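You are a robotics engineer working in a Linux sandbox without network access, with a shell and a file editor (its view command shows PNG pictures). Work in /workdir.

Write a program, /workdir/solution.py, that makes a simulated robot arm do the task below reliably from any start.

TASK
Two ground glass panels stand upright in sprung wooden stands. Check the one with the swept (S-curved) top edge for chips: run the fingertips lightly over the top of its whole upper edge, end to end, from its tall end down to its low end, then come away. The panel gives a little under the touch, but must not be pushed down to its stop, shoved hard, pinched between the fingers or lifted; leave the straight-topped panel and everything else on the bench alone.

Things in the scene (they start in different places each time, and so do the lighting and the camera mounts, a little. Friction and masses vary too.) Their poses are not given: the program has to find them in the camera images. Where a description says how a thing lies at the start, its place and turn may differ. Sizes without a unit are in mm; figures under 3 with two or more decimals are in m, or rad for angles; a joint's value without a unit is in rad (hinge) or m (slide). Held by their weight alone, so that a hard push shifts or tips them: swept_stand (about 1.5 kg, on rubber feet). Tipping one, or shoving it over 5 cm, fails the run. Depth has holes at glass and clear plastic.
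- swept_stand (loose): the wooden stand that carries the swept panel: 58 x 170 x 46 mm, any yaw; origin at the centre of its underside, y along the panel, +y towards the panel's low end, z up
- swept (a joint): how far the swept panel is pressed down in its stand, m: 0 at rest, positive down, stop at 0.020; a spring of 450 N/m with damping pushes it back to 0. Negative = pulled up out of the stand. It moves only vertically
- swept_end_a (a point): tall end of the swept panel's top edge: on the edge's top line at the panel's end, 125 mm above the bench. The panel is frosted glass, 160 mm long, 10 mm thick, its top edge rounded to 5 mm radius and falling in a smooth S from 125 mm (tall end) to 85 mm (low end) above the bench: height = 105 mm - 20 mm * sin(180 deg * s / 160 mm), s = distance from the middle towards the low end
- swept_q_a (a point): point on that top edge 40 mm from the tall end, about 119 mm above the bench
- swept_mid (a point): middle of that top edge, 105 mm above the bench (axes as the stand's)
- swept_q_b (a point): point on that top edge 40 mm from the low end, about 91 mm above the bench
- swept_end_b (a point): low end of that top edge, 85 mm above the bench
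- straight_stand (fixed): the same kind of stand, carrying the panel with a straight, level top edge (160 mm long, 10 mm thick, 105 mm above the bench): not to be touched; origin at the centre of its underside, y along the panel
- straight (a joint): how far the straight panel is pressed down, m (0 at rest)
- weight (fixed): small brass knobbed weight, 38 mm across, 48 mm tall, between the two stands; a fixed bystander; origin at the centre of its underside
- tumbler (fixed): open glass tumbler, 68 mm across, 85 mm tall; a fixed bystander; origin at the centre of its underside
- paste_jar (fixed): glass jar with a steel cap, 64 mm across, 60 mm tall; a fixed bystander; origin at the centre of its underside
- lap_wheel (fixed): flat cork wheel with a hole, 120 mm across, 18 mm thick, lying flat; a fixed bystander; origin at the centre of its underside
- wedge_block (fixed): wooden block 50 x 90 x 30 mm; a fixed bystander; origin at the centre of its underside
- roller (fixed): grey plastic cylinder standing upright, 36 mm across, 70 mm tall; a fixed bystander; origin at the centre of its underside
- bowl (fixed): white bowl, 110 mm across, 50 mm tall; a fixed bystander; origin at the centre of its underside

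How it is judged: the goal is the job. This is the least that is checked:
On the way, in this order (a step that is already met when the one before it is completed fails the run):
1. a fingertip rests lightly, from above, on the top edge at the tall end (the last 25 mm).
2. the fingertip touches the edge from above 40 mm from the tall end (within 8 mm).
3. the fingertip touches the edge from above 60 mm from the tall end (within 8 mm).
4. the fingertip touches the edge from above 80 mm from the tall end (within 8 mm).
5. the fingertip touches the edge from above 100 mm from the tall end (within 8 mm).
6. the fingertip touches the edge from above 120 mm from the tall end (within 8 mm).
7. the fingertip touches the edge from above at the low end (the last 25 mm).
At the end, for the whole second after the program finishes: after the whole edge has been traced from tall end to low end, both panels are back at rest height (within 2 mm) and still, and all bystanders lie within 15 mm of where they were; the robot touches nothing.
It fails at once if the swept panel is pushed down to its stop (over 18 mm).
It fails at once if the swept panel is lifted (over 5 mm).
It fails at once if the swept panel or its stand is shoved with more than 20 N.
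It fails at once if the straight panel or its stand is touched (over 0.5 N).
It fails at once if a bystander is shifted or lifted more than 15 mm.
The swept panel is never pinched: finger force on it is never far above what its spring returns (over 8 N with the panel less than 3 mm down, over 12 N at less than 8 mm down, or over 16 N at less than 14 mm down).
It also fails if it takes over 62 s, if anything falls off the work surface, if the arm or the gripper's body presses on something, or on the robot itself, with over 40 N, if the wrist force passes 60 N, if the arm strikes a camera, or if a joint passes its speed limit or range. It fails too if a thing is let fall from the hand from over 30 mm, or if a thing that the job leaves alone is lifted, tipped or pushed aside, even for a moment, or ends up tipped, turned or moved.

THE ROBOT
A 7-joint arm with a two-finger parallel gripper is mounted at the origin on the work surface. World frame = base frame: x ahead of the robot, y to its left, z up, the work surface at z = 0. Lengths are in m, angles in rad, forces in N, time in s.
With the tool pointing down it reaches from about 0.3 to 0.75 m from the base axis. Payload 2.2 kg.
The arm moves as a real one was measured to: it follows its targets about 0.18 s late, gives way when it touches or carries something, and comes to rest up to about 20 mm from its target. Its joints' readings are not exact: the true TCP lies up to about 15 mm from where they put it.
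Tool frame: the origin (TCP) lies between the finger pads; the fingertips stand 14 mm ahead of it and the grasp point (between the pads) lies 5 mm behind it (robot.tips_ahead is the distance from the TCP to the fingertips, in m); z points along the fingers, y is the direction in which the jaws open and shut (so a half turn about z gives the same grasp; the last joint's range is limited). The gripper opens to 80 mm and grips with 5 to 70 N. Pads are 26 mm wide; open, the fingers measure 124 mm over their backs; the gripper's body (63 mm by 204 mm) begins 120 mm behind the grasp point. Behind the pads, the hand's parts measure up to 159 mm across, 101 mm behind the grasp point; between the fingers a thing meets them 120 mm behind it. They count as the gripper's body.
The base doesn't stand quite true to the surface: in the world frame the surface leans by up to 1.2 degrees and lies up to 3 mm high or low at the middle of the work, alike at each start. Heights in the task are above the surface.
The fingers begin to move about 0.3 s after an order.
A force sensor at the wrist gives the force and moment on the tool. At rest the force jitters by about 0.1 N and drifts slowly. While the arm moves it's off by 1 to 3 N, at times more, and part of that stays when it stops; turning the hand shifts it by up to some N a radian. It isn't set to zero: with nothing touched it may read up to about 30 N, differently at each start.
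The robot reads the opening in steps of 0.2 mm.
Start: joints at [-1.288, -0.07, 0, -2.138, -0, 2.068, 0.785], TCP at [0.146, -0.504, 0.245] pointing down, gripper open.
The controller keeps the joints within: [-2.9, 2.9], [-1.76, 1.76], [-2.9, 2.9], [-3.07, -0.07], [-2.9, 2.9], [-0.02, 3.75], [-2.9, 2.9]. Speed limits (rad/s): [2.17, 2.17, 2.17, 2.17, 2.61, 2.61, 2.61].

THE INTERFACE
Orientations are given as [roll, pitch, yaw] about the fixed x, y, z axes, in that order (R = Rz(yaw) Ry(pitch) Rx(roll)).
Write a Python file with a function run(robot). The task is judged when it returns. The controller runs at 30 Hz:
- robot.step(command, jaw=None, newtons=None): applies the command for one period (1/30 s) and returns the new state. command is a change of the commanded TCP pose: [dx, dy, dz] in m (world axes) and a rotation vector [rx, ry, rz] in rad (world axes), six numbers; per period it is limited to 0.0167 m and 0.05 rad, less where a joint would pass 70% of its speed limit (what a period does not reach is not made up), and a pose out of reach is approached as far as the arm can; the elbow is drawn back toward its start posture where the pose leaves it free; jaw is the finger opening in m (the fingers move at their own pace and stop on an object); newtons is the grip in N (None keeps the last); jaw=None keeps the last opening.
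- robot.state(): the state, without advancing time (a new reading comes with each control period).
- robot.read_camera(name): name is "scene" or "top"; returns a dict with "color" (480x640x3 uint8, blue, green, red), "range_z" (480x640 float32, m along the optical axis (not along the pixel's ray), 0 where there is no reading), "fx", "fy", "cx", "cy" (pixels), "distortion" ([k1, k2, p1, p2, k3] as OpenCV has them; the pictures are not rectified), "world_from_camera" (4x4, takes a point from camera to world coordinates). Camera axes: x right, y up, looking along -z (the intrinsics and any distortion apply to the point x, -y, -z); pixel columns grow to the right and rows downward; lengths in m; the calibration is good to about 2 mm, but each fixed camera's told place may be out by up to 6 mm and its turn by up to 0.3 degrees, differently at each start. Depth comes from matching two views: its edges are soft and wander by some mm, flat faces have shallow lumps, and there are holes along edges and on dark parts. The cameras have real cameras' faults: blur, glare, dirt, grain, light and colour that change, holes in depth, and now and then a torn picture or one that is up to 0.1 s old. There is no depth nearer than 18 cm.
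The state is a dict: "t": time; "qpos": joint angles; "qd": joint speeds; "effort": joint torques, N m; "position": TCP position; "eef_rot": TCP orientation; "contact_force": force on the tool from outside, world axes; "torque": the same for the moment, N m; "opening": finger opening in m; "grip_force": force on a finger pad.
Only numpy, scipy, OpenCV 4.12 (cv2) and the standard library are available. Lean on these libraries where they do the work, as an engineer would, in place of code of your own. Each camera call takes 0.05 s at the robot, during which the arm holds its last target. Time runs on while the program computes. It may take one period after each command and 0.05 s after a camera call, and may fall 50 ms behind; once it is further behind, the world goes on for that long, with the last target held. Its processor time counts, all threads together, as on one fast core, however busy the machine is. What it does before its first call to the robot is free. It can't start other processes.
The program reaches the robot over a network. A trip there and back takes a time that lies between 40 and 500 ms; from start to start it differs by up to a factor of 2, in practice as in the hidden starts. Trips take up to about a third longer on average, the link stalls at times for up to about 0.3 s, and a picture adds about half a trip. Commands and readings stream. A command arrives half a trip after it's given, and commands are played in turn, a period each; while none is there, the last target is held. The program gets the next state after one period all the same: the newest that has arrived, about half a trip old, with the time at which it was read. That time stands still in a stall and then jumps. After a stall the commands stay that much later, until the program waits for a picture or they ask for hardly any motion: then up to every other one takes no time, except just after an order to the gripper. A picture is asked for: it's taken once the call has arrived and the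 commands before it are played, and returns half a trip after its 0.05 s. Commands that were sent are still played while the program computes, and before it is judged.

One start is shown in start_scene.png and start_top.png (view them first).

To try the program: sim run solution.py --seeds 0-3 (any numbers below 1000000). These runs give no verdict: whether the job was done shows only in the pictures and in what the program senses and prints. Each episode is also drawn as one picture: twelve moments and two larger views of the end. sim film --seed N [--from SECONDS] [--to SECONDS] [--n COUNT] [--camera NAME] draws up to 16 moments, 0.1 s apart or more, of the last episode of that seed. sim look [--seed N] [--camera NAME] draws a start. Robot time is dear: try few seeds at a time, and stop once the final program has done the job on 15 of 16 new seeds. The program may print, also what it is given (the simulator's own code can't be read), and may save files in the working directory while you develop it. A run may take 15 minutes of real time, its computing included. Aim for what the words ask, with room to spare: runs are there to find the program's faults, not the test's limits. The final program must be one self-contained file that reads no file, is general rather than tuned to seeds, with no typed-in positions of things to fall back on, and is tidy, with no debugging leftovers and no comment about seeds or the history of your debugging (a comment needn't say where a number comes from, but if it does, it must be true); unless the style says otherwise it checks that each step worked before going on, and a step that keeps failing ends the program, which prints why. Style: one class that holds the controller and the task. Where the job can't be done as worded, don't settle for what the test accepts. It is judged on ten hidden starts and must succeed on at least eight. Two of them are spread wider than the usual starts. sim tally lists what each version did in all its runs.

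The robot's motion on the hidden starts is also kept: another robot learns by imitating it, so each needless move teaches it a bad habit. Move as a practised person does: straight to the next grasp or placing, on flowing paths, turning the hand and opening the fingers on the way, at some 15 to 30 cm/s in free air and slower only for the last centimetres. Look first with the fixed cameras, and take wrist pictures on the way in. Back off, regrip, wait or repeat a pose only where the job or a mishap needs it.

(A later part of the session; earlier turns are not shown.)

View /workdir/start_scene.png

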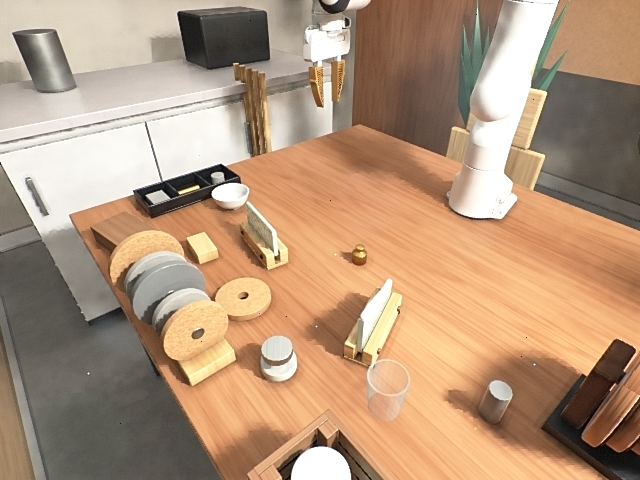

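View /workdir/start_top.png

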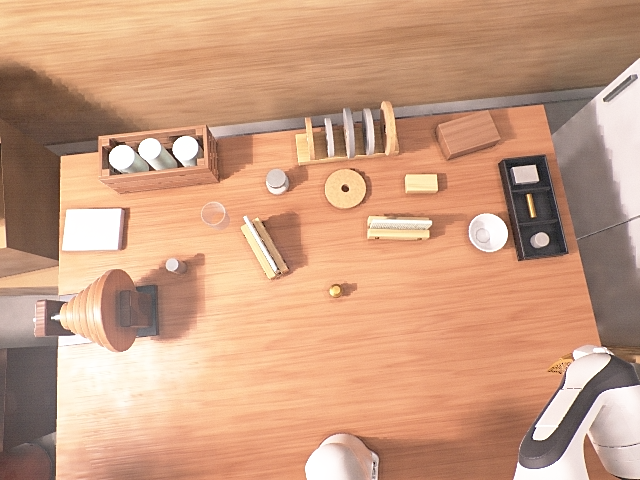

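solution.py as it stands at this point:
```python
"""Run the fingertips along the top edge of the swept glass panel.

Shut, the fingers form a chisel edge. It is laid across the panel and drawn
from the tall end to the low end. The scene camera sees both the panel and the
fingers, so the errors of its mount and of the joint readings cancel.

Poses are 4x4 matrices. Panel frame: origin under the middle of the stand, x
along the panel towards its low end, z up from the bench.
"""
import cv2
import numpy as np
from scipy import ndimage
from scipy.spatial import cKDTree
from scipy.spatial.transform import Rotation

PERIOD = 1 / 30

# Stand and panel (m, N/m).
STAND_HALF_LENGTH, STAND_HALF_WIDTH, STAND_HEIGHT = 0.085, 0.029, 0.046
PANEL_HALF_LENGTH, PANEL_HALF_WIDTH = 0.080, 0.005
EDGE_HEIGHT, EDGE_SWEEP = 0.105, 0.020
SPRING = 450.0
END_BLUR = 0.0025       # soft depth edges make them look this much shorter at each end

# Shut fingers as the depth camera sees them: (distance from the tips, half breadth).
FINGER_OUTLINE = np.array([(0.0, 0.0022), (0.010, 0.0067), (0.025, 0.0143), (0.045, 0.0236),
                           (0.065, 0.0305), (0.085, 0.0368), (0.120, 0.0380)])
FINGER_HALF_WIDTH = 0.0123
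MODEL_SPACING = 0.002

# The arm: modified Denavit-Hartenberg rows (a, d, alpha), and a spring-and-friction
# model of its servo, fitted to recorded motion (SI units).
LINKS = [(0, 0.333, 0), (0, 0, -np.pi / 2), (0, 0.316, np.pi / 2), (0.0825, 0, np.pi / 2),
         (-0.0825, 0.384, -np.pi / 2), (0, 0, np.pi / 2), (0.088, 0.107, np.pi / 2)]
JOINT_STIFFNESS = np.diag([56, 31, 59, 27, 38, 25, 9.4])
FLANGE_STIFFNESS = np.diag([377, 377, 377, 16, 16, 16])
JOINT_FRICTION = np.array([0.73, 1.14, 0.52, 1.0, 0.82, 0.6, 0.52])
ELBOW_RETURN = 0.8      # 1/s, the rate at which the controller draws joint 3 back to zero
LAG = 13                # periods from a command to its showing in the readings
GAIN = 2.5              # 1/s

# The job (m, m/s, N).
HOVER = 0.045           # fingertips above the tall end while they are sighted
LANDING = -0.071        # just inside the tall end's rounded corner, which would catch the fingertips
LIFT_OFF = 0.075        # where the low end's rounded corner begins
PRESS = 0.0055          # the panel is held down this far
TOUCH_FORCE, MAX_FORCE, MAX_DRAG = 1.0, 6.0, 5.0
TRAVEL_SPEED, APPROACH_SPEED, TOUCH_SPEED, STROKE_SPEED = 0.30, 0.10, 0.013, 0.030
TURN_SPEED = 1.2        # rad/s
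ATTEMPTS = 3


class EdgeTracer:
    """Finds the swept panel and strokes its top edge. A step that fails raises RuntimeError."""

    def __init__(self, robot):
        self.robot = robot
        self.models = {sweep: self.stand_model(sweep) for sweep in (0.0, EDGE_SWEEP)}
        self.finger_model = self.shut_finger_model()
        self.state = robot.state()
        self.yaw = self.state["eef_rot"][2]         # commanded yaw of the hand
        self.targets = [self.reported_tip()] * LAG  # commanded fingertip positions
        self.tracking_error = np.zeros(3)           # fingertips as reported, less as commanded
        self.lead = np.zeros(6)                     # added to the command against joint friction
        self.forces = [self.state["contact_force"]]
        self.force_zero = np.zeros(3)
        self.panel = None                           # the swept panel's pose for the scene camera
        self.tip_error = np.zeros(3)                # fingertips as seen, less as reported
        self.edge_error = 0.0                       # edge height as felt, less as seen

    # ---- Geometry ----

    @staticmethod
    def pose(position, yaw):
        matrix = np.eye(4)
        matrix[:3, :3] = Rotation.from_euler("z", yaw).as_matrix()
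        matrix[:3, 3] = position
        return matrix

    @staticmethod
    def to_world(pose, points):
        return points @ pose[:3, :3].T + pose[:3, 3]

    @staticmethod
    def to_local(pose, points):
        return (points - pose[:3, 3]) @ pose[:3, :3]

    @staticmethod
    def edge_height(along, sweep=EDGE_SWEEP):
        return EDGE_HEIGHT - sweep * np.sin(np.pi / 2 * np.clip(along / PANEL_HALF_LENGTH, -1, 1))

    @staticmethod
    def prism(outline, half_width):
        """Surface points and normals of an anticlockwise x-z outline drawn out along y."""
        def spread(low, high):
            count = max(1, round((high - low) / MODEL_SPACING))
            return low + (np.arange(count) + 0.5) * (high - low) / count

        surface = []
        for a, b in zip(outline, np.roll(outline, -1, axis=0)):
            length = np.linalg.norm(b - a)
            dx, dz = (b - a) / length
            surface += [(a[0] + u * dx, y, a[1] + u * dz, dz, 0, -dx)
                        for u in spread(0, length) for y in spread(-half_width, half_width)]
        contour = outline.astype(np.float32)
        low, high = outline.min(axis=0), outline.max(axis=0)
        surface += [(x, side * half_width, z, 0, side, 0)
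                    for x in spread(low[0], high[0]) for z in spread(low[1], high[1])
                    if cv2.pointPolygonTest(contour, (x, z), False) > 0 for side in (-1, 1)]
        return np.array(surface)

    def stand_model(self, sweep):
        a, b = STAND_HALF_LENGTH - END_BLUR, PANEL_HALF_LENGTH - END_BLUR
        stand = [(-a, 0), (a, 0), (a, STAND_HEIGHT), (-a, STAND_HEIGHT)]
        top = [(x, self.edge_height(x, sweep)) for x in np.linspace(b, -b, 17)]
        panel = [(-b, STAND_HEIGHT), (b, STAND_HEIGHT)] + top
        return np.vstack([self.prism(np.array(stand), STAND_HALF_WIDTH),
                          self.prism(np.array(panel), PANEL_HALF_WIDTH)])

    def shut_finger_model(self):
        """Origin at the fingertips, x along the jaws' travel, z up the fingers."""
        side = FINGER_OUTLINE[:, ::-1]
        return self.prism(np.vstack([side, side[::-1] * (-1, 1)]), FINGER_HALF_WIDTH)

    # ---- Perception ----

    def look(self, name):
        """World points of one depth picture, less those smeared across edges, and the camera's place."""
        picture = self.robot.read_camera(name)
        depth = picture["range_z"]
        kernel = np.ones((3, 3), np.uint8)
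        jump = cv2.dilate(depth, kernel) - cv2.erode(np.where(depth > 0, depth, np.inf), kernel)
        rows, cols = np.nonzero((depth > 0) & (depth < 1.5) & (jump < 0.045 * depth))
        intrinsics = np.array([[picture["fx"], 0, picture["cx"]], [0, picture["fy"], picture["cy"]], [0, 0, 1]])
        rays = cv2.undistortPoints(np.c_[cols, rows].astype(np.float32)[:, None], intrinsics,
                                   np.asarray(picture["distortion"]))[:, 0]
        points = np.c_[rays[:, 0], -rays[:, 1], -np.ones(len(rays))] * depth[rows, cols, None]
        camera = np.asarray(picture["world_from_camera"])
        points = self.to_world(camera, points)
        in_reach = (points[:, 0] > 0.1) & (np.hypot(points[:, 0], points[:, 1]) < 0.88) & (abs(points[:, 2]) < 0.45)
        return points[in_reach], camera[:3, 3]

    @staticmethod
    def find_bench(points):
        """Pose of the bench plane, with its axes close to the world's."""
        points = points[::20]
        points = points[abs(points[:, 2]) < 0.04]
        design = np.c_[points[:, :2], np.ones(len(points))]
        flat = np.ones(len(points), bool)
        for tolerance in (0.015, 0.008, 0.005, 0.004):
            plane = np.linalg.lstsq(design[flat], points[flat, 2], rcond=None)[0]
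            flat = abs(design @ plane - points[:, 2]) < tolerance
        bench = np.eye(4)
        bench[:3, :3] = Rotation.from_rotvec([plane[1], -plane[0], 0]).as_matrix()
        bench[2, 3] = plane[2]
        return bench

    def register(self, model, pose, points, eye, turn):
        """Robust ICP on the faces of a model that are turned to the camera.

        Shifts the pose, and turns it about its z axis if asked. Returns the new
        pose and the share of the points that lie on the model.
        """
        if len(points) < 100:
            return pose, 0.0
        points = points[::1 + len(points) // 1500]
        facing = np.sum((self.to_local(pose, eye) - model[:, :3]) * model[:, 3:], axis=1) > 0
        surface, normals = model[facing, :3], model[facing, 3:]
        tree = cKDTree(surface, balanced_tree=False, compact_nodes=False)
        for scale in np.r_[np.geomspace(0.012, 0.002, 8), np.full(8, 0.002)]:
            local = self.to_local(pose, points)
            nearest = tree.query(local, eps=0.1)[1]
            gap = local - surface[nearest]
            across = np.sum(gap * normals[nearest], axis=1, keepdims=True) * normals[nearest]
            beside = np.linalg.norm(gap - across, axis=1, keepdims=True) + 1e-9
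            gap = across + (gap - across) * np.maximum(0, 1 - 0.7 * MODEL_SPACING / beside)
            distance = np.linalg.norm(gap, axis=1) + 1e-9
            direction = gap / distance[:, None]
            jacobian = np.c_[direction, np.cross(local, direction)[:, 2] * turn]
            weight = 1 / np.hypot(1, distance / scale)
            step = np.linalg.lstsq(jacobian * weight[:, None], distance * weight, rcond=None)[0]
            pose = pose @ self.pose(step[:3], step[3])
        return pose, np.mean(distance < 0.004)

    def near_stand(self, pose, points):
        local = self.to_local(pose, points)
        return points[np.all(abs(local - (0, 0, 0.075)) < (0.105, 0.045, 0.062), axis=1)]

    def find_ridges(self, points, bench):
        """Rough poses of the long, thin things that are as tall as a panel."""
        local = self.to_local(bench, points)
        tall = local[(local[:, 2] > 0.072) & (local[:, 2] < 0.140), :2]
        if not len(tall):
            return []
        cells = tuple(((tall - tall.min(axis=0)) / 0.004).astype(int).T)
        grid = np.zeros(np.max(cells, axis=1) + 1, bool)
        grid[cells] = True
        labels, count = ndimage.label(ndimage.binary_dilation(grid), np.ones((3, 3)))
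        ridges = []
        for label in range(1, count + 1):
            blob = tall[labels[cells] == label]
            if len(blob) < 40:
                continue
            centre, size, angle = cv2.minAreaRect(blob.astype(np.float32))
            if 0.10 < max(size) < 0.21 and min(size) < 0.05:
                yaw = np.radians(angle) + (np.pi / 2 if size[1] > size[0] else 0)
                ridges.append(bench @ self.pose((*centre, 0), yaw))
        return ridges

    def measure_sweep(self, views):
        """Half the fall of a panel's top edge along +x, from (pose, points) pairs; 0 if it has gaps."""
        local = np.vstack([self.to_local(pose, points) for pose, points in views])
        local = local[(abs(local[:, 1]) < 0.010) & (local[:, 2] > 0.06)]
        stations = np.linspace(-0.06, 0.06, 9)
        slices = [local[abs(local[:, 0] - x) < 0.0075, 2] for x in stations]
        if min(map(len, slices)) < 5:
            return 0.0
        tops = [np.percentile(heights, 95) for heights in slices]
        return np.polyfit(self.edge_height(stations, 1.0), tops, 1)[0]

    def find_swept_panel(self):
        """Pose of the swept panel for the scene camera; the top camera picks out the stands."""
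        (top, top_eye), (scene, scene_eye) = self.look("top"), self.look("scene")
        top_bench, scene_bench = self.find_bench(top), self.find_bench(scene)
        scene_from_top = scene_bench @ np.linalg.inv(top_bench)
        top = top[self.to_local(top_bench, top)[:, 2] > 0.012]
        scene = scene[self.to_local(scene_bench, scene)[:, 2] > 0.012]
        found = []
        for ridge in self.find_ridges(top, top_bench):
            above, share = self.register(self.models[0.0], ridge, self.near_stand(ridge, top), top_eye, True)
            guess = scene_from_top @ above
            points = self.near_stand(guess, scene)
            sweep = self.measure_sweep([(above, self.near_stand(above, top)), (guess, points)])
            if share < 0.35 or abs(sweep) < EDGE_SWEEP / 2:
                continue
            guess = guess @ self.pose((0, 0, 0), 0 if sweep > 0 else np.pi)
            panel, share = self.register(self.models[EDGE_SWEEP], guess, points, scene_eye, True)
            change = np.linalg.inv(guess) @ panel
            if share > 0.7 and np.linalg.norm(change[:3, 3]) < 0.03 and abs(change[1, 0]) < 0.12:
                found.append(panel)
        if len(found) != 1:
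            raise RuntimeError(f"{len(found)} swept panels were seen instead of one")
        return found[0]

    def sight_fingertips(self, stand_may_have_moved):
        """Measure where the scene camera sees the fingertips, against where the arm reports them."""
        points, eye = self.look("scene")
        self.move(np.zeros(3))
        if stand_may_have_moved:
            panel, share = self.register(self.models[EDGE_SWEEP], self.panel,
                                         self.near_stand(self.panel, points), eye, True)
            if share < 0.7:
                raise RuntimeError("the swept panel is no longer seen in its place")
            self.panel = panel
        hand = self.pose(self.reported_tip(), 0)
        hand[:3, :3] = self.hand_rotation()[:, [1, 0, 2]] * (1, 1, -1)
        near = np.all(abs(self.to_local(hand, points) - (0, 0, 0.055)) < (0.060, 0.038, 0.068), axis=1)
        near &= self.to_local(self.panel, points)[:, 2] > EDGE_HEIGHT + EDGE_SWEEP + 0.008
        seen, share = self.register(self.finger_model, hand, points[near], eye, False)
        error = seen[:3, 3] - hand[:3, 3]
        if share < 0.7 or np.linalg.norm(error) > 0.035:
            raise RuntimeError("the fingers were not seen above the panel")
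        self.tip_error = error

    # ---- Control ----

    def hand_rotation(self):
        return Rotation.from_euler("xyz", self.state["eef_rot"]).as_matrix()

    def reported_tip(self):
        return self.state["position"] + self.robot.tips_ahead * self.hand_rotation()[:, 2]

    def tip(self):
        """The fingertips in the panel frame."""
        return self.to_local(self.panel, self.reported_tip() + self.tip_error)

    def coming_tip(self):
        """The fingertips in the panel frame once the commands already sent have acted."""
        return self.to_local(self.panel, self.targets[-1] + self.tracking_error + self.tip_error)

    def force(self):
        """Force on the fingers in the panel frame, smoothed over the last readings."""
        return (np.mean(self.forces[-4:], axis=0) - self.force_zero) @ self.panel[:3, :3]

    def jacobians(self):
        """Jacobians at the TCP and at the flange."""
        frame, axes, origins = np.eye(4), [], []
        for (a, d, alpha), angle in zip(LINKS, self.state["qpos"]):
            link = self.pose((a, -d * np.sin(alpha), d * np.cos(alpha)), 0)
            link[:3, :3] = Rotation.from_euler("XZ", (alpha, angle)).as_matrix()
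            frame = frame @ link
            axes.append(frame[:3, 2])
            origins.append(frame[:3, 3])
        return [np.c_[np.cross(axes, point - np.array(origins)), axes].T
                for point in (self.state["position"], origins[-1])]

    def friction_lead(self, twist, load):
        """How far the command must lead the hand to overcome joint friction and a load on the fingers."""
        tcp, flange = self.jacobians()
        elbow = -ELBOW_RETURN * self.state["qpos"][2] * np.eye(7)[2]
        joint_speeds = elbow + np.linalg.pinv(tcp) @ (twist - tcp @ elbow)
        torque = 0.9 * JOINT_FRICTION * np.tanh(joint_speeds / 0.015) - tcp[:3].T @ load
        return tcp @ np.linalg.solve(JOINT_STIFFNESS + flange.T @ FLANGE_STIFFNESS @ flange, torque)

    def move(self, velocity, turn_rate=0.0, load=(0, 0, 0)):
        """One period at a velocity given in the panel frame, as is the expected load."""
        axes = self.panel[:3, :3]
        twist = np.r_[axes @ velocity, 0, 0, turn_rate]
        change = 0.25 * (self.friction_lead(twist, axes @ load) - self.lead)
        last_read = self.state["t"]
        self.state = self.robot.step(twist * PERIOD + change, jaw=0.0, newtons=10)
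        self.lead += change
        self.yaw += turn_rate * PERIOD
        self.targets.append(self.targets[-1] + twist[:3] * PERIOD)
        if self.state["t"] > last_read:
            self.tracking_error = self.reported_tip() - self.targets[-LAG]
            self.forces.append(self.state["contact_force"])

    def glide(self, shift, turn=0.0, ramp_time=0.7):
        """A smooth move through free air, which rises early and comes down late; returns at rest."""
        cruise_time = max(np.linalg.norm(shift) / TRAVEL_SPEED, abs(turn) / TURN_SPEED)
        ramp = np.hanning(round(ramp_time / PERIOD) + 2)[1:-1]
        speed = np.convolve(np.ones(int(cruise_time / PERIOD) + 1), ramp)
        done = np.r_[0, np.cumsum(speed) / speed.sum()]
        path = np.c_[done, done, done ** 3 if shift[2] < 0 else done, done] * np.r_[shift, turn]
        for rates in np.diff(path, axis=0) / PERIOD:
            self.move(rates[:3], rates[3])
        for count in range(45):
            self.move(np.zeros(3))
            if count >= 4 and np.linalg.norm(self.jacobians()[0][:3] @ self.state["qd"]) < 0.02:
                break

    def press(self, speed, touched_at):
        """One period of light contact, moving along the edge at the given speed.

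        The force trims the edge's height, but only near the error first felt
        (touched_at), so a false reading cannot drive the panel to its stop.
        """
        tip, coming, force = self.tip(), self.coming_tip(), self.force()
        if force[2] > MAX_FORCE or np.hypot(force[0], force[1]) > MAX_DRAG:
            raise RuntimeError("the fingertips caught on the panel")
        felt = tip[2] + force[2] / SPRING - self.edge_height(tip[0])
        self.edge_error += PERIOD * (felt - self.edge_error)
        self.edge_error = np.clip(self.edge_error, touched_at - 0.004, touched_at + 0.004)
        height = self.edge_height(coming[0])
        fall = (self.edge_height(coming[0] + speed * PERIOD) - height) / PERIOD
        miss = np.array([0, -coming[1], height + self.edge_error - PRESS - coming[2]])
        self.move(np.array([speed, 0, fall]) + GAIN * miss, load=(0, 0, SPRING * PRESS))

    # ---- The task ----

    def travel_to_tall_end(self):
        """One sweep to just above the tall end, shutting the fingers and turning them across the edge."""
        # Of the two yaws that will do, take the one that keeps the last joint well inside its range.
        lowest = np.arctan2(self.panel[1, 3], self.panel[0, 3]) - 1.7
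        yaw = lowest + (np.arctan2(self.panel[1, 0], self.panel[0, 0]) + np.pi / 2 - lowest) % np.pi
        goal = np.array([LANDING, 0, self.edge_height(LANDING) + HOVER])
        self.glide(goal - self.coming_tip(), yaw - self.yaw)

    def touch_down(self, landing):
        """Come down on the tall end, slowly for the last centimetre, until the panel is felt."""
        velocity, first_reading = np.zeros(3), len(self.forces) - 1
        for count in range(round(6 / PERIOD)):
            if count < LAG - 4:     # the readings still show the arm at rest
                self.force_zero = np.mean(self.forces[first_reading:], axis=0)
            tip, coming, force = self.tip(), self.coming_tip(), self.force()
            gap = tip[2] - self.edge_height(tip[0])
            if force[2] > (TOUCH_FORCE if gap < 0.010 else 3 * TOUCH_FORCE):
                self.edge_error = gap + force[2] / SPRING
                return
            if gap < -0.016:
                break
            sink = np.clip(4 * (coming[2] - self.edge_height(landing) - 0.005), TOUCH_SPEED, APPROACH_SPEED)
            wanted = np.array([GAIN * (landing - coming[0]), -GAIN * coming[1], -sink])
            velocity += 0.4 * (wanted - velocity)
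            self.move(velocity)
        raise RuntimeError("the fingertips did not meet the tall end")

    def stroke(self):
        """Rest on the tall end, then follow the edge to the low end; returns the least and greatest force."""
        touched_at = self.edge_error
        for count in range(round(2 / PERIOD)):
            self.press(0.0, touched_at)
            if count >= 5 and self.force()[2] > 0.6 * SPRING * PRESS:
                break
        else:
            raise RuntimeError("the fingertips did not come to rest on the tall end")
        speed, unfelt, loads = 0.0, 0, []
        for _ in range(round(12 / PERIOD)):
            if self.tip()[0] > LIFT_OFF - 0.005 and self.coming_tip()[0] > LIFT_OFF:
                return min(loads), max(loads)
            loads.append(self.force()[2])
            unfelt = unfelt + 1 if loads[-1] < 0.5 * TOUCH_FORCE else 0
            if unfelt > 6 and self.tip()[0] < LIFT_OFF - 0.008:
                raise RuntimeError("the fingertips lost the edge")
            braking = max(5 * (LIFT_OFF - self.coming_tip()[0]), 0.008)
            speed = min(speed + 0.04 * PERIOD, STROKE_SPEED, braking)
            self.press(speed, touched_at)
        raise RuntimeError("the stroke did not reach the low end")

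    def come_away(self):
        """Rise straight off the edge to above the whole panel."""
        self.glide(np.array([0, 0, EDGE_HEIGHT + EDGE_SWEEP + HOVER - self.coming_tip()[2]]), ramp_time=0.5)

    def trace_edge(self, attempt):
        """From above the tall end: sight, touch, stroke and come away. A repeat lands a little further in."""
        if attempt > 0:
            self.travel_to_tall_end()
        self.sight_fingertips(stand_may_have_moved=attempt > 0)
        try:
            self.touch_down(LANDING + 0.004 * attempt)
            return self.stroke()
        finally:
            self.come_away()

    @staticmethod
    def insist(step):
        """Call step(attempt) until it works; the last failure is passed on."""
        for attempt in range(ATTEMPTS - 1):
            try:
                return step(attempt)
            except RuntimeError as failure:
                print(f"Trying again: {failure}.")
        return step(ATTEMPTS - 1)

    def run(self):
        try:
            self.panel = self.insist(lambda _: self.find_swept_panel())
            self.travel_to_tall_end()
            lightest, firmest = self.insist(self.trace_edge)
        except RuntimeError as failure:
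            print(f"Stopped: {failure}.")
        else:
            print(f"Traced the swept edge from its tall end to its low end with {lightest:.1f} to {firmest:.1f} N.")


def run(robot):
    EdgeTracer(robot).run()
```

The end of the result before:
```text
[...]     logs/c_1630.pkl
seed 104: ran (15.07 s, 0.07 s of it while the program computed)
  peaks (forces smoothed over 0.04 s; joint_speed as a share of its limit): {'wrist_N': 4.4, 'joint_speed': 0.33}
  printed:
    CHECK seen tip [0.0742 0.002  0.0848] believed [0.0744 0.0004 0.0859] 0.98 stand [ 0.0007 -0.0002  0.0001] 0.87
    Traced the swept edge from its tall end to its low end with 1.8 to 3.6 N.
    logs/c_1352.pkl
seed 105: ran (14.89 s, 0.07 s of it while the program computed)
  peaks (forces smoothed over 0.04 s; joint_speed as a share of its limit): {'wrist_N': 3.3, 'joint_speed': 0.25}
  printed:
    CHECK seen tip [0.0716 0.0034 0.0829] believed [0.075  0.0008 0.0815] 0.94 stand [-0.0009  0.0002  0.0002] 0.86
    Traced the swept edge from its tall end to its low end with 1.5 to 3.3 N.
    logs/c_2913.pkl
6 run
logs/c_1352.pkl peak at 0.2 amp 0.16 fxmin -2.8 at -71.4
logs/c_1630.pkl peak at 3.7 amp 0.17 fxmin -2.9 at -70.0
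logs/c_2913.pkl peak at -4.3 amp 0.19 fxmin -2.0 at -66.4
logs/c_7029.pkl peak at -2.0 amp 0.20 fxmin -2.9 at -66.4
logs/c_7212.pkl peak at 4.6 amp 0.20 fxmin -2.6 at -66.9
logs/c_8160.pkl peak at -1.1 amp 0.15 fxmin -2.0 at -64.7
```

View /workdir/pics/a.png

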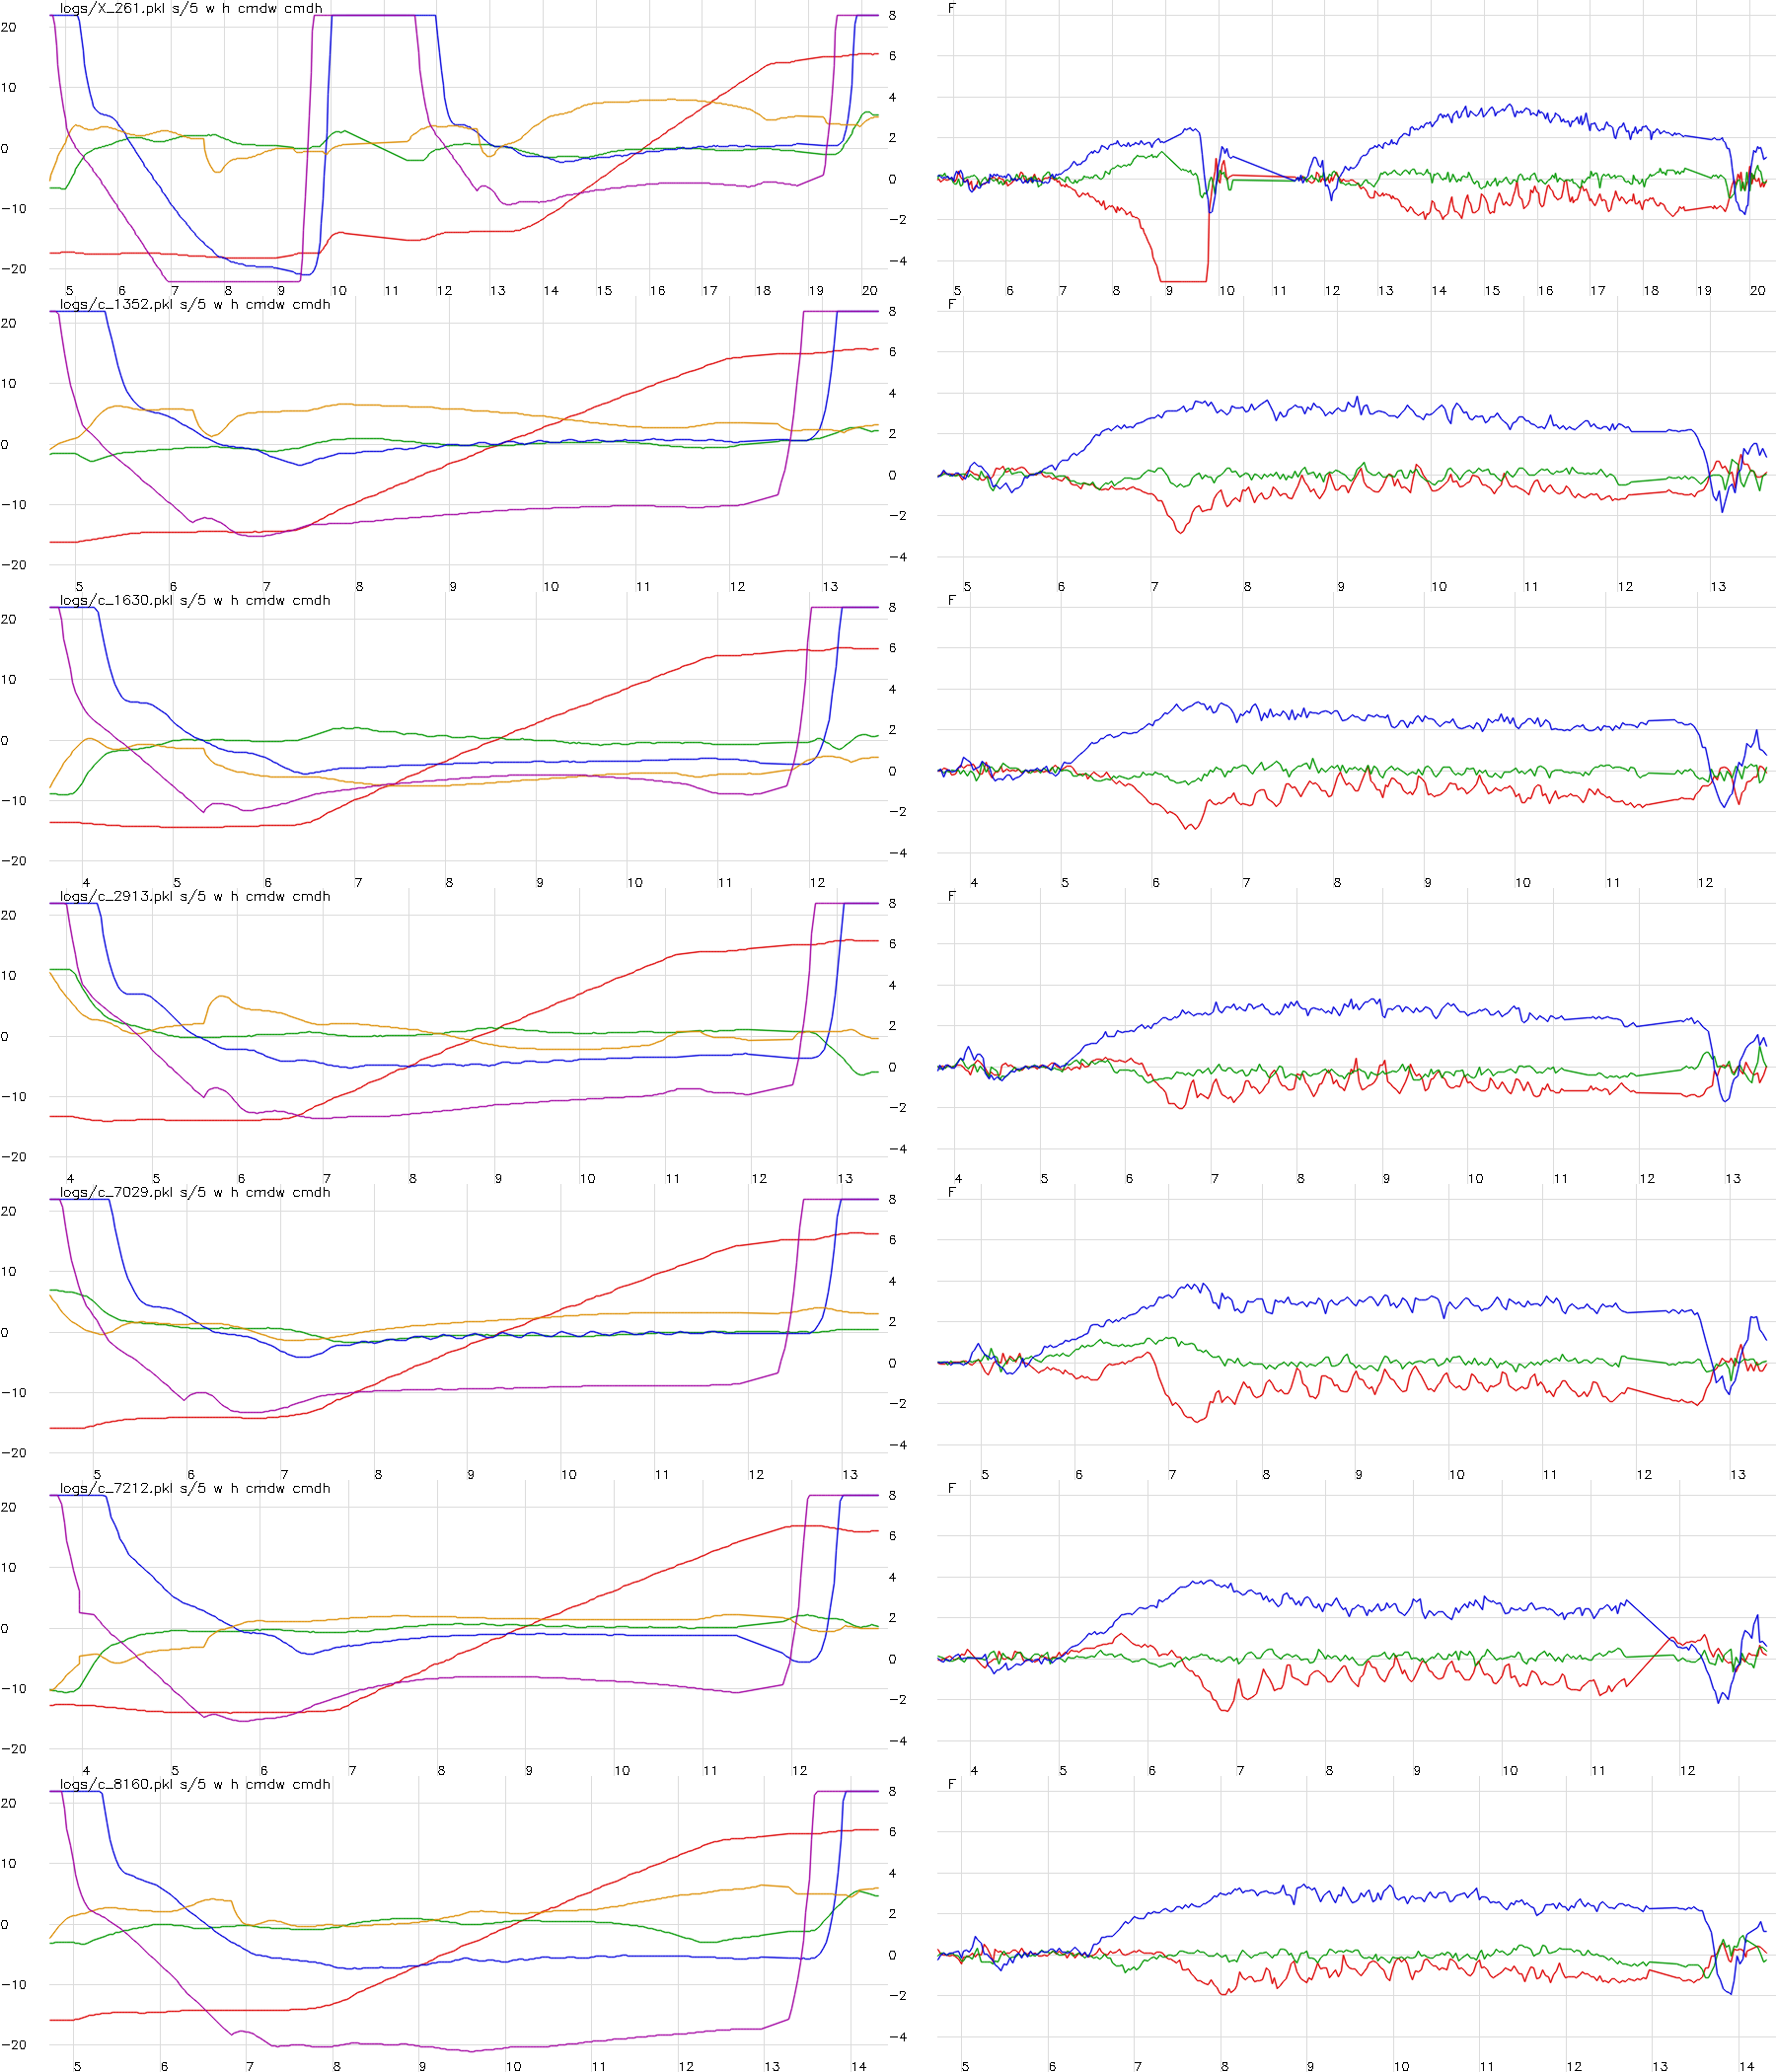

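```bash
cd /workdir; python3 - <<'E'
s=open('solution.py').read()
def rep(a,b):
    global s
    assert a in s,a;s=s.replace(a,b)
a=s.index("            if self.tip()[0] > LIFT_OFF - 0.005");b=s.index('        raise RuntimeError("the stroke did not')
s=s[:a]+'''            remaining = LIFT_OFF - self.tip()[0]
            if remaining < 0.003:       # the commands already sent cover the rest
                return min(loads), max(loads)
            loads.append(self.force()[2])
            unfelt = unfelt + 1 if loads[-1] < 0.5 * TOUCH_FORCE else 0
            if unfelt > 6 and remaining > 0.008:
                raise RuntimeError("the fingertips lost the edge")
            speed = min(speed + 0.04 * PERIOD, STROKE_SPEED, max(1.2 * remaining, 0.008))
            self.press(speed, touched_at)
'''+s[b:]
rep("LANDING = -0.071 ","LANDING = -0.070 ")
rep("A smooth move through free air, which rises early and comes down late; returns at rest.","A smooth move through free air that comes down late, if at all; returns once the hand has slowed.")
rep('''    def near_stand(self, pose, points):
''','''    def near_stand(self, pose, points):
        """The points in a box round a stand and its panel, clear of the bench."""
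''')
rep('''    def stand_model(self, sweep):
''','''    def stand_model(self, sweep):
        """Surface of a stand and its panel, in the panel frame."""
''')
rep("""        in_reach = (points[:, 0] > 0.1) & (np.hypot(points[:, 0], points[:, 1]) < 0.88) & (abs(points[:, 2]) < 0.45)
""","""        x, y, z = points.T
        in_reach = (x > 0.1) & (np.hypot(x, y) < 0.88) & (abs(z) < 0.45)
""")
open('solution.py','w').write(s)
E
cat solution.py; export OMP_NUM_THREADS=1 OPENBLAS_NUM_THREADS=1; python3 fake.py pass "globals()['FL']=15"
```

```text
"""Run the fingertips along the top edge of the swept glass panel.

Shut, the fingers form a chisel edge. It is laid across the panel and drawn
from the tall end to the low end. The scene camera sees both the panel and the
fingers, so the errors of its mount and of the joint readings cancel.

Poses are 4x4 matrices. Panel frame: origin under the middle of the stand, x
along the panel towards its low end, z up from the bench.
"""
import cv2
import numpy as np
from scipy import ndimage
from scipy.spatial import cKDTree
from scipy.spatial.transform import Rotation

PERIOD = 1 / 30

# Stand and panel (m, N/m).
STAND_HALF_LENGTH, STAND_HALF_WIDTH, STAND_HEIGHT = 0.085, 0.029, 0.046
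PANEL_HALF_LENGTH, PANEL_HALF_WIDTH = 0.080, 0.005
EDGE_HEIGHT, EDGE_SWEEP = 0.105, 0.020
SPRING = 450.0
END_BLUR = 0.0025       # soft depth edges make them look this much shorter at each end

# Shut fingers as the depth camera sees them: (distance from the tips, half breadth).
FINGER_OUTLINE = np.array([(0.0, 0.0022), (0.010, 0.0067), (0.025, 0.0143), (0.045, 0.0236),
                           (0.065, 0.0305), (0.085, 0.0368), (0.120, 0.0380)])
FINGER_HALF_WIDTH = 0.0123
MODEL_SPACING = 0.002

# The arm: modified Denavit-Hartenberg rows (a, d, alpha), and a spring-and-friction
# model of its servo, fitted to recorded motion (SI units).
LINKS = [(0, 0.333, 0), (0, 0, -np.pi / 2), (0, 0.316, np.pi / 2), (0.0825, 0, np.pi / 2),
         (-0.0825, 0.384, -np.pi / 2), (0, 0, np.pi / 2), (0.088, 0.107, np.pi / 2)]
JOINT_STIFFNESS = np.diag([56, 31, 59, 27, 38, 25, 9.4])
FLANGE_STIFFNESS = np.diag([377, 377, 377, 16, 16, 16])
JOINT_FRICTION = np.array([0.73, 1.14, 0.52, 1.0, 0.82, 0.6, 0.52])
ELBOW_RETURN = 0.8      # 1/s, the rate at which the controller draws joint 3 back to zero
LAG = 13                # periods from a command to its showing in the readings
GAIN = 2.5              # 1/s

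# The job (m, m/s, N).
HOVER = 0.045           # fingertips above the tall end while they are sighted
LANDING = -0.070        # just inside the tall end's rounded corner, which would catch the fingertips
LIFT_OFF = 0.075        # where the low end's rounded corner begins
PRESS = 0.0055          # the panel is held down this far
TOUCH_FORCE, MAX_FORCE, MAX_DRAG = 1.0, 6.0, 5.0
TRAVEL_SPEED, APPROACH_SPEED, TOUCH_SPEED, STROKE_SPEED = 0.30, 0.10, 0.013, 0.030
TURN_SPEED = 1.2        # rad/s
ATTEMPTS = 3


class EdgeTracer:
    """Finds the swept panel and strokes its top edge. A step that fails raises RuntimeError."""

    def __init__(self, robot):
        self.robot = robot
        self.models = {sweep: self.stand_model(sweep) for sweep in (0.0, EDGE_SWEEP)}
        self.finger_model = self.shut_finger_model()
        self.state = robot.state()
        self.yaw = self.state["eef_rot"][2]         # commanded yaw of the hand
        self.targets = [self.reported_tip()] * LAG  # commanded fingertip positions
        self.tracking_error = np.zeros(3)           # fingertips as reported, less as commanded
        self.lead = np.zeros(6)                     # added to the command against joint friction
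        self.forces = [self.state["contact_force"]]
        self.force_zero = np.zeros(3)
        self.panel = None                           # the swept panel's pose for the scene camera
        self.tip_error = np.zeros(3)                # fingertips as seen, less as reported
        self.edge_error = 0.0                       # edge height as felt, less as seen

    # ---- Geometry ----

    @staticmethod
    def pose(position, yaw):
        matrix = np.eye(4)
        matrix[:3, :3] = Rotation.from_euler("z", yaw).as_matrix()
        matrix[:3, 3] = position
        return matrix

    @staticmethod
    def to_world(pose, points):
        return points @ pose[:3, :3].T + pose[:3, 3]

    @staticmethod
    def to_local(pose, points):
        return (points - pose[:3, 3]) @ pose[:3, :3]

    @staticmethod
    def edge_height(along, sweep=EDGE_SWEEP):
        return EDGE_HEIGHT - sweep * np.sin(np.pi / 2 * np.clip(along / PANEL_HALF_LENGTH, -1, 1))

    @staticmethod
    def prism(outline, half_width):
        """Surface points and normals of an anticlockwise x-z outline drawn out along y."""
        def spread(low, high):
            count = max(1, round((high - low) / MODEL_SPACING))
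            return low + (np.arange(count) + 0.5) * (high - low) / count

        surface = []
        for a, b in zip(outline, np.roll(outline, -1, axis=0)):
            length = np.linalg.norm(b - a)
            dx, dz = (b - a) / length
            surface += [(a[0] + u * dx, y, a[1] + u * dz, dz, 0, -dx)
                        for u in spread(0, length) for y in spread(-half_width, half_width)]
        contour = outline.astype(np.float32)
        low, high = outline.min(axis=0), outline.max(axis=0)
        surface += [(x, side * half_width, z, 0, side, 0)
                    for x in spread(low[0], high[0]) for z in spread(low[1], high[1])
                    if cv2.pointPolygonTest(contour, (x, z), False) > 0 for side in (-1, 1)]
        return np.array(surface)

    def stand_model(self, sweep):
        """Surface of a stand and its panel, in the panel frame."""
        a, b = STAND_HALF_LENGTH - END_BLUR, PANEL_HALF_LENGTH - END_BLUR
        stand = [(-a, 0), (a, 0), (a, STAND_HEIGHT), (-a, STAND_HEIGHT)]
        top = [(x, self.edge_height(x, sweep)) for x in np.linspace(b, -b, 17)]
        panel = [(-b, STAND_HEIGHT), (b, STAND_HEIGHT)] + top
        return np.vstack([self.prism(np.array(stand), STAND_HALF_WIDTH),
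                          self.prism(np.array(panel), PANEL_HALF_WIDTH)])

    def shut_finger_model(self):
        """Origin at the fingertips, x along the jaws' travel, z up the fingers."""
        side = FINGER_OUTLINE[:, ::-1]
        return self.prism(np.vstack([side, side[::-1] * (-1, 1)]), FINGER_HALF_WIDTH)

    # ---- Perception ----

    def look(self, name):
        """World points of one depth picture, less those smeared across edges, and the camera's place."""
        picture = self.robot.read_camera(name)
        depth = picture["range_z"]
        kernel = np.ones((3, 3), np.uint8)
        jump = cv2.dilate(depth, kernel) - cv2.erode(np.where(depth > 0, depth, np.inf), kernel)
        rows, cols = np.nonzero((depth > 0) & (depth < 1.5) & (jump < 0.045 * depth))
        intrinsics = np.array([[picture["fx"], 0, picture["cx"]], [0, picture["fy"], picture["cy"]], [0, 0, 1]])
        rays = cv2.undistortPoints(np.c_[cols, rows].astype(np.float32)[:, None], intrinsics,
                                   np.asarray(picture["distortion"]))[:, 0]
        points = np.c_[rays[:, 0], -rays[:, 1], -np.ones(len(rays))] * depth[rows, cols, None]
        camera = np.asarray(picture["world_from_camera"])
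        points = self.to_world(camera, points)
        x, y, z = points.T
        in_reach = (x > 0.1) & (np.hypot(x, y) < 0.88) & (abs(z) < 0.45)
        return points[in_reach], camera[:3, 3]

    @staticmethod
    def find_bench(points):
        """Pose of the bench plane, with its axes close to the world's."""
        points = points[::20]
        points = points[abs(points[:, 2]) < 0.04]
        design = np.c_[points[:, :2], np.ones(len(points))]
        flat = np.ones(len(points), bool)
        for tolerance in (0.015, 0.008, 0.005, 0.004):
            plane = np.linalg.lstsq(design[flat], points[flat, 2], rcond=None)[0]
            flat = abs(design @ plane - points[:, 2]) < tolerance
        bench = np.eye(4)
        bench[:3, :3] = Rotation.from_rotvec([plane[1], -plane[0], 0]).as_matrix()
        bench[2, 3] = plane[2]
        return bench

    def register(self, model, pose, points, eye, turn):
        """Robust ICP on the faces of a model that are turned to the camera.

        Shifts the pose, and turns it about its z axis if asked. Returns the new
        pose and the share of the points that lie on the model.
        """
        if len(points) < 100:
            return pose, 0.0
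        points = points[::1 + len(points) // 1500]
        facing = np.sum((self.to_local(pose, eye) - model[:, :3]) * model[:, 3:], axis=1) > 0
        surface, normals = model[facing, :3], model[facing, 3:]
        tree = cKDTree(surface, balanced_tree=False, compact_nodes=False)
        for scale in np.r_[np.geomspace(0.012, 0.002, 8), np.full(8, 0.002)]:
            local = self.to_local(pose, points)
            nearest = tree.query(local, eps=0.1)[1]
            gap = local - surface[nearest]
            across = np.sum(gap * normals[nearest], axis=1, keepdims=True) * normals[nearest]
            beside = np.linalg.norm(gap - across, axis=1, keepdims=True) + 1e-9
            gap = across + (gap - across) * np.maximum(0, 1 - 0.7 * MODEL_SPACING / beside)
            distance = np.linalg.norm(gap, axis=1) + 1e-9
            direction = gap / distance[:, None]
            jacobian = np.c_[direction, np.cross(local, direction)[:, 2] * turn]
            weight = 1 / np.hypot(1, distance / scale)
            step = np.linalg.lstsq(jacobian * weight[:, None], distance * weight, rcond=None)[0]
            pose = pose @ self.pose(step[:3], step[3])
        return pose, np.mean(distance < 0.004)

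    def near_stand(self, pose, points):
        """The points in a box round a stand and its panel, clear of the bench."""
        local = self.to_local(pose, points)
        return points[np.all(abs(local - (0, 0, 0.075)) < (0.105, 0.045, 0.062), axis=1)]

    def find_ridges(self, points, bench):
        """Rough poses of the long, thin things that are as tall as a panel."""
        local = self.to_local(bench, points)
        tall = local[(local[:, 2] > 0.072) & (local[:, 2] < 0.140), :2]
        if not len(tall):
            return []
        cells = tuple(((tall - tall.min(axis=0)) / 0.004).astype(int).T)
        grid = np.zeros(np.max(cells, axis=1) + 1, bool)
        grid[cells] = True
        labels, count = ndimage.label(ndimage.binary_dilation(grid), np.ones((3, 3)))
        ridges = []
        for label in range(1, count + 1):
            blob = tall[labels[cells] == label]
            if len(blob) < 40:
                continue
            centre, size, angle = cv2.minAreaRect(blob.astype(np.float32))
            if 0.10 < max(size) < 0.21 and min(size) < 0.05:
                yaw = np.radians(angle) + (np.pi / 2 if size[1] > size[0] else 0)
                ridges.append(bench @ self.pose((*centre, 0), yaw))
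        return ridges

    def measure_sweep(self, views):
        """Half the fall of a panel's top edge along +x, from (pose, points) pairs; 0 if it has gaps."""
        local = np.vstack([self.to_local(pose, points) for pose, points in views])
        local = local[(abs(local[:, 1]) < 0.010) & (local[:, 2] > 0.06)]
        stations = np.linspace(-0.06, 0.06, 9)
        slices = [local[abs(local[:, 0] - x) < 0.0075, 2] for x in stations]
        if min(map(len, slices)) < 5:
            return 0.0
        tops = [np.percentile(heights, 95) for heights in slices]
        return np.polyfit(self.edge_height(stations, 1.0), tops, 1)[0]

    def find_swept_panel(self):
        """Pose of the swept panel for the scene camera; the top camera picks out the stands."""
        (top, top_eye), (scene, scene_eye) = self.look("top"), self.look("scene")
        top_bench, scene_bench = self.find_bench(top), self.find_bench(scene)
        scene_from_top = scene_bench @ np.linalg.inv(top_bench)
        top = top[self.to_local(top_bench, top)[:, 2] > 0.012]
        scene = scene[self.to_local(scene_bench, scene)[:, 2] > 0.012]
        found = []
        for ridge in self.find_ridges(top, top_bench):
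            above, share = self.register(self.models[0.0], ridge, self.near_stand(ridge, top), top_eye, True)
            guess = scene_from_top @ above
            points = self.near_stand(guess, scene)
            sweep = self.measure_sweep([(above, self.near_stand(above, top)), (guess, points)])
            if share < 0.35 or abs(sweep) < EDGE_SWEEP / 2:
                continue
            guess = guess @ self.pose((0, 0, 0), 0 if sweep > 0 else np.pi)
            panel, share = self.register(self.models[EDGE_SWEEP], guess, points, scene_eye, True)
            change = np.linalg.inv(guess) @ panel
            if share > 0.7 and np.linalg.norm(change[:3, 3]) < 0.03 and abs(change[1, 0]) < 0.12:
                found.append(panel)
        if len(found) != 1:
            raise RuntimeError(f"{len(found)} swept panels were seen instead of one")
        return found[0]

    def sight_fingertips(self, stand_may_have_moved):
        """Measure where the scene camera sees the fingertips, against where the arm reports them."""
        points, eye = self.look("scene")
        self.move(np.zeros(3))
        if stand_may_have_moved:
            panel, share = self.register(self.models[EDGE_SWEEP], self.panel,
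                                         self.near_stand(self.panel, points), eye, True)
            if share < 0.7:
                raise RuntimeError("the swept panel is no longer seen in its place")
            self.panel = panel
        hand = self.pose(self.reported_tip(), 0)
        hand[:3, :3] = self.hand_rotation()[:, [1, 0, 2]] * (1, 1, -1)
        near = np.all(abs(self.to_local(hand, points) - (0, 0, 0.055)) < (0.060, 0.038, 0.068), axis=1)
        near &= self.to_local(self.panel, points)[:, 2] > EDGE_HEIGHT + EDGE_SWEEP + 0.008
        seen, share = self.register(self.finger_model, hand, points[near], eye, False)
        error = seen[:3, 3] - hand[:3, 3]
        if share < 0.7 or np.linalg.norm(error) > 0.035:
            raise RuntimeError("the fingers were not seen above the panel")
        self.tip_error = error

    # ---- Control ----

    def hand_rotation(self):
        return Rotation.from_euler("xyz", self.state["eef_rot"]).as_matrix()

    def reported_tip(self):
        return self.state["position"] + self.robot.tips_ahead * self.hand_rotation()[:, 2]

    def tip(self):
        """The fingertips in the panel frame."""
        return self.to_local(self.panel, self.reported_tip() + self.tip_error)

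    def coming_tip(self):
        """The fingertips in the panel frame once the commands already sent have acted."""
        return self.to_local(self.panel, self.targets[-1] + self.tracking_error + self.tip_error)

    def force(self):
        """Force on the fingers in the panel frame, smoothed over the last readings."""
        return (np.mean(self.forces[-4:], axis=0) - self.force_zero) @ self.panel[:3, :3]

    def jacobians(self):
        """Jacobians at the TCP and at the flange."""
        frame, axes, origins = np.eye(4), [], []
        for (a, d, alpha), angle in zip(LINKS, self.state["qpos"]):
            link = self.pose((a, -d * np.sin(alpha), d * np.cos(alpha)), 0)
            link[:3, :3] = Rotation.from_euler("XZ", (alpha, angle)).as_matrix()
            frame = frame @ link
            axes.append(frame[:3, 2])
            origins.append(frame[:3, 3])
        return [np.c_[np.cross(axes, point - np.array(origins)), axes].T
                for point in (self.state["position"], origins[-1])]

    def friction_lead(self, twist, load):
        """How far the command must lead the hand to overcome joint friction and a load on the fingers."""
        tcp, flange = self.jacobians()
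        elbow = -ELBOW_RETURN * self.state["qpos"][2] * np.eye(7)[2]
        joint_speeds = elbow + np.linalg.pinv(tcp) @ (twist - tcp @ elbow)
        torque = 0.9 * JOINT_FRICTION * np.tanh(joint_speeds / 0.015) - tcp[:3].T @ load
        return tcp @ np.linalg.solve(JOINT_STIFFNESS + flange.T @ FLANGE_STIFFNESS @ flange, torque)

    def move(self, velocity, turn_rate=0.0, load=(0, 0, 0)):
        """One period at a velocity given in the panel frame, as is the expected load."""
        axes = self.panel[:3, :3]
        twist = np.r_[axes @ velocity, 0, 0, turn_rate]
        change = 0.25 * (self.friction_lead(twist, axes @ load) - self.lead)
        last_read = self.state["t"]
        self.state = self.robot.step(twist * PERIOD + change, jaw=0.0, newtons=10)
        self.lead += change
        self.yaw += turn_rate * PERIOD
        self.targets.append(self.targets[-1] + twist[:3] * PERIOD)
        if self.state["t"] > last_read:
            self.tracking_error = self.reported_tip() - self.targets[-LAG]
            self.forces.append(self.state["contact_force"])

    def glide(self, shift, turn=0.0, ramp_time=0.7):
        """A smooth move through free air that comes down late, if at all; returns once the hand has slowed."""
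        cruise_time = max(np.linalg.norm(shift) / TRAVEL_SPEED, abs(turn) / TURN_SPEED)
        ramp = np.hanning(round(ramp_time / PERIOD) + 2)[1:-1]
        speed = np.convolve(np.ones(int(cruise_time / PERIOD) + 1), ramp)
        done = np.r_[0, np.cumsum(speed) / speed.sum()]
        path = np.c_[done, done, done ** 3 if shift[2] < 0 else done, done] * np.r_[shift, turn]
        for rates in np.diff(path, axis=0) / PERIOD:
            self.move(rates[:3], rates[3])
        for count in range(45):
            self.move(np.zeros(3))
            if count >= 4 and np.linalg.norm(self.jacobians()[0][:3] @ self.state["qd"]) < 0.02:
                break

    def press(self, speed, touched_at):
        """One period of light contact, moving along the edge at the given speed.

        The force trims the edge's height, but only near the error first felt
        (touched_at), so a false reading cannot drive the panel to its stop.
        """
        tip, coming, force = self.tip(), self.coming_tip(), self.force()
        if force[2] > MAX_FORCE or np.hypot(force[0], force[1]) > MAX_DRAG:
            raise RuntimeError("the fingertips caught on the panel")
        felt = tip[2] + force[2] / SPRING - self.edge_height(tip[0])
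        self.edge_error += PERIOD * (felt - self.edge_error)
        self.edge_error = np.clip(self.edge_error, touched_at - 0.004, touched_at + 0.004)
        height = self.edge_height(coming[0])
        fall = (self.edge_height(coming[0] + speed * PERIOD) - height) / PERIOD
        miss = np.array([0, -coming[1], height + self.edge_error - PRESS - coming[2]])
        self.move(np.array([speed, 0, fall]) + GAIN * miss, load=(0, 0, SPRING * PRESS))

    # ---- The task ----

    def travel_to_tall_end(self):
        """One sweep to just above the tall end, shutting the fingers and turning them across the edge."""
        # Of the two yaws that will do, take the one that keeps the last joint well inside its range.
        lowest = np.arctan2(self.panel[1, 3], self.panel[0, 3]) - 1.7
        yaw = lowest + (np.arctan2(self.panel[1, 0], self.panel[0, 0]) + np.pi / 2 - lowest) % np.pi
        goal = np.array([LANDING, 0, self.edge_height(LANDING) + HOVER])
        self.glide(goal - self.coming_tip(), yaw - self.yaw)

    def touch_down(self, landing):
        """Come down on the tall end, slowly for the last centimetre, until the panel is felt."""
        velocity, first_reading = np.zeros(3), len(self.forces) - 1
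        for count in range(round(6 / PERIOD)):
            if count < LAG - 4:     # the readings still show the arm at rest
                self.force_zero = np.mean(self.forces[first_reading:], axis=0)
            tip, coming, force = self.tip(), self.coming_tip(), self.force()
            gap = tip[2] - self.edge_height(tip[0])
            if force[2] > (TOUCH_FORCE if gap < 0.010 else 3 * TOUCH_FORCE):
                self.edge_error = gap + force[2] / SPRING
                return
            if gap < -0.016:
                break
            sink = np.clip(4 * (coming[2] - self.edge_height(landing) - 0.005), TOUCH_SPEED, APPROACH_SPEED)
            wanted = np.array([GAIN * (landing - coming[0]), -GAIN * coming[1], -sink])
            velocity += 0.4 * (wanted - velocity)
            self.move(velocity)
        raise RuntimeError("the fingertips did not meet the tall end")

    def stroke(self):
        """Rest on the tall end, then follow the edge to the low end; returns the least and greatest force."""
        touched_at = self.edge_error
        for count in range(round(2 / PERIOD)):
            self.press(0.0, touched_at)
            if count >= 5 and self.force()[2] > 0.6 * SPRING * PRESS:
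                break
        else:
            raise RuntimeError("the fingertips did not come to rest on the tall end")
        speed, unfelt, loads = 0.0, 0, []
        for _ in range(round(12 / PERIOD)):
            remaining = LIFT_OFF - self.tip()[0]
            if remaining < 0.003:       # the commands already sent cover the rest
                return min(loads), max(loads)
            loads.append(self.force()[2])
            unfelt = unfelt + 1 if loads[-1] < 0.5 * TOUCH_FORCE else 0
            if unfelt > 6 and remaining > 0.008:
                raise RuntimeError("the fingertips lost the edge")
            speed = min(speed + 0.04 * PERIOD, STROKE_SPEED, max(1.2 * remaining, 0.008))
            self.press(speed, touched_at)
        raise RuntimeError("the stroke did not reach the low end")

    def come_away(self):
        """Rise straight off the edge to above the whole panel."""
        self.glide(np.array([0, 0, EDGE_HEIGHT + EDGE_SWEEP + HOVER - self.coming_tip()[2]]), ramp_time=0.5)

    def trace_edge(self, attempt):
        """From above the tall end: sight, touch, stroke and come away. A repeat lands a little further in."""
        if attempt > 0:
            self.travel_to_tall_end()
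        self.sight_fingertips(stand_may_have_moved=attempt > 0)
        try:
            self.touch_down(LANDING + 0.004 * attempt)
            return self.stroke()
        finally:
            self.come_away()

    @staticmethod
    def insist(step):
        """Call step(attempt) until it works; the last failure is passed on."""
        for attempt in range(ATTEMPTS - 1):
            try:
                return step(attempt)
            except RuntimeError as failure:
                print(f"Trying again: {failure}.")
        return step(ATTEMPTS - 1)

    def run(self):
        try:
            self.panel = self.insist(lambda _: self.find_swept_panel())
            self.travel_to_tall_end()
            lightest, firmest = self.insist(self.trace_edge)
        except RuntimeError as failure:
            print(f"Stopped: {failure}.")
        else:
            print(f"Traced the swept edge from its tall end to its low end with {lightest:.1f} to {firmest:.1f} N.")


def run(robot):
    EdgeTracer(robot).run()
land smin send |w| dmin dmax tdown tcontact tries
pass
 min [-72.6 -72.6  72.7   0.5   0.    5.9   1.3   6.6   1. ] 
 avg [-69.6 -69.8  75.2   1.9   4.3   7.7   1.7   6.9   1. ] 
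 max [-65.6 -66.5  77.1   3.5   5.8   9.2   2.2   7.1   1. ]
globals()['FL']=15
 min [-76.  -76.2  78.    0.5   0.1   8.3   1.2   6.8   1. ] 
 avg [-69.6 -70.   80.1   3.8   3.6   9.9   1.4   7.    1. ] 
 max [-62.6 -64.5  82.5   9.3   5.6  11.3   1.7   7.2   1. ]
```

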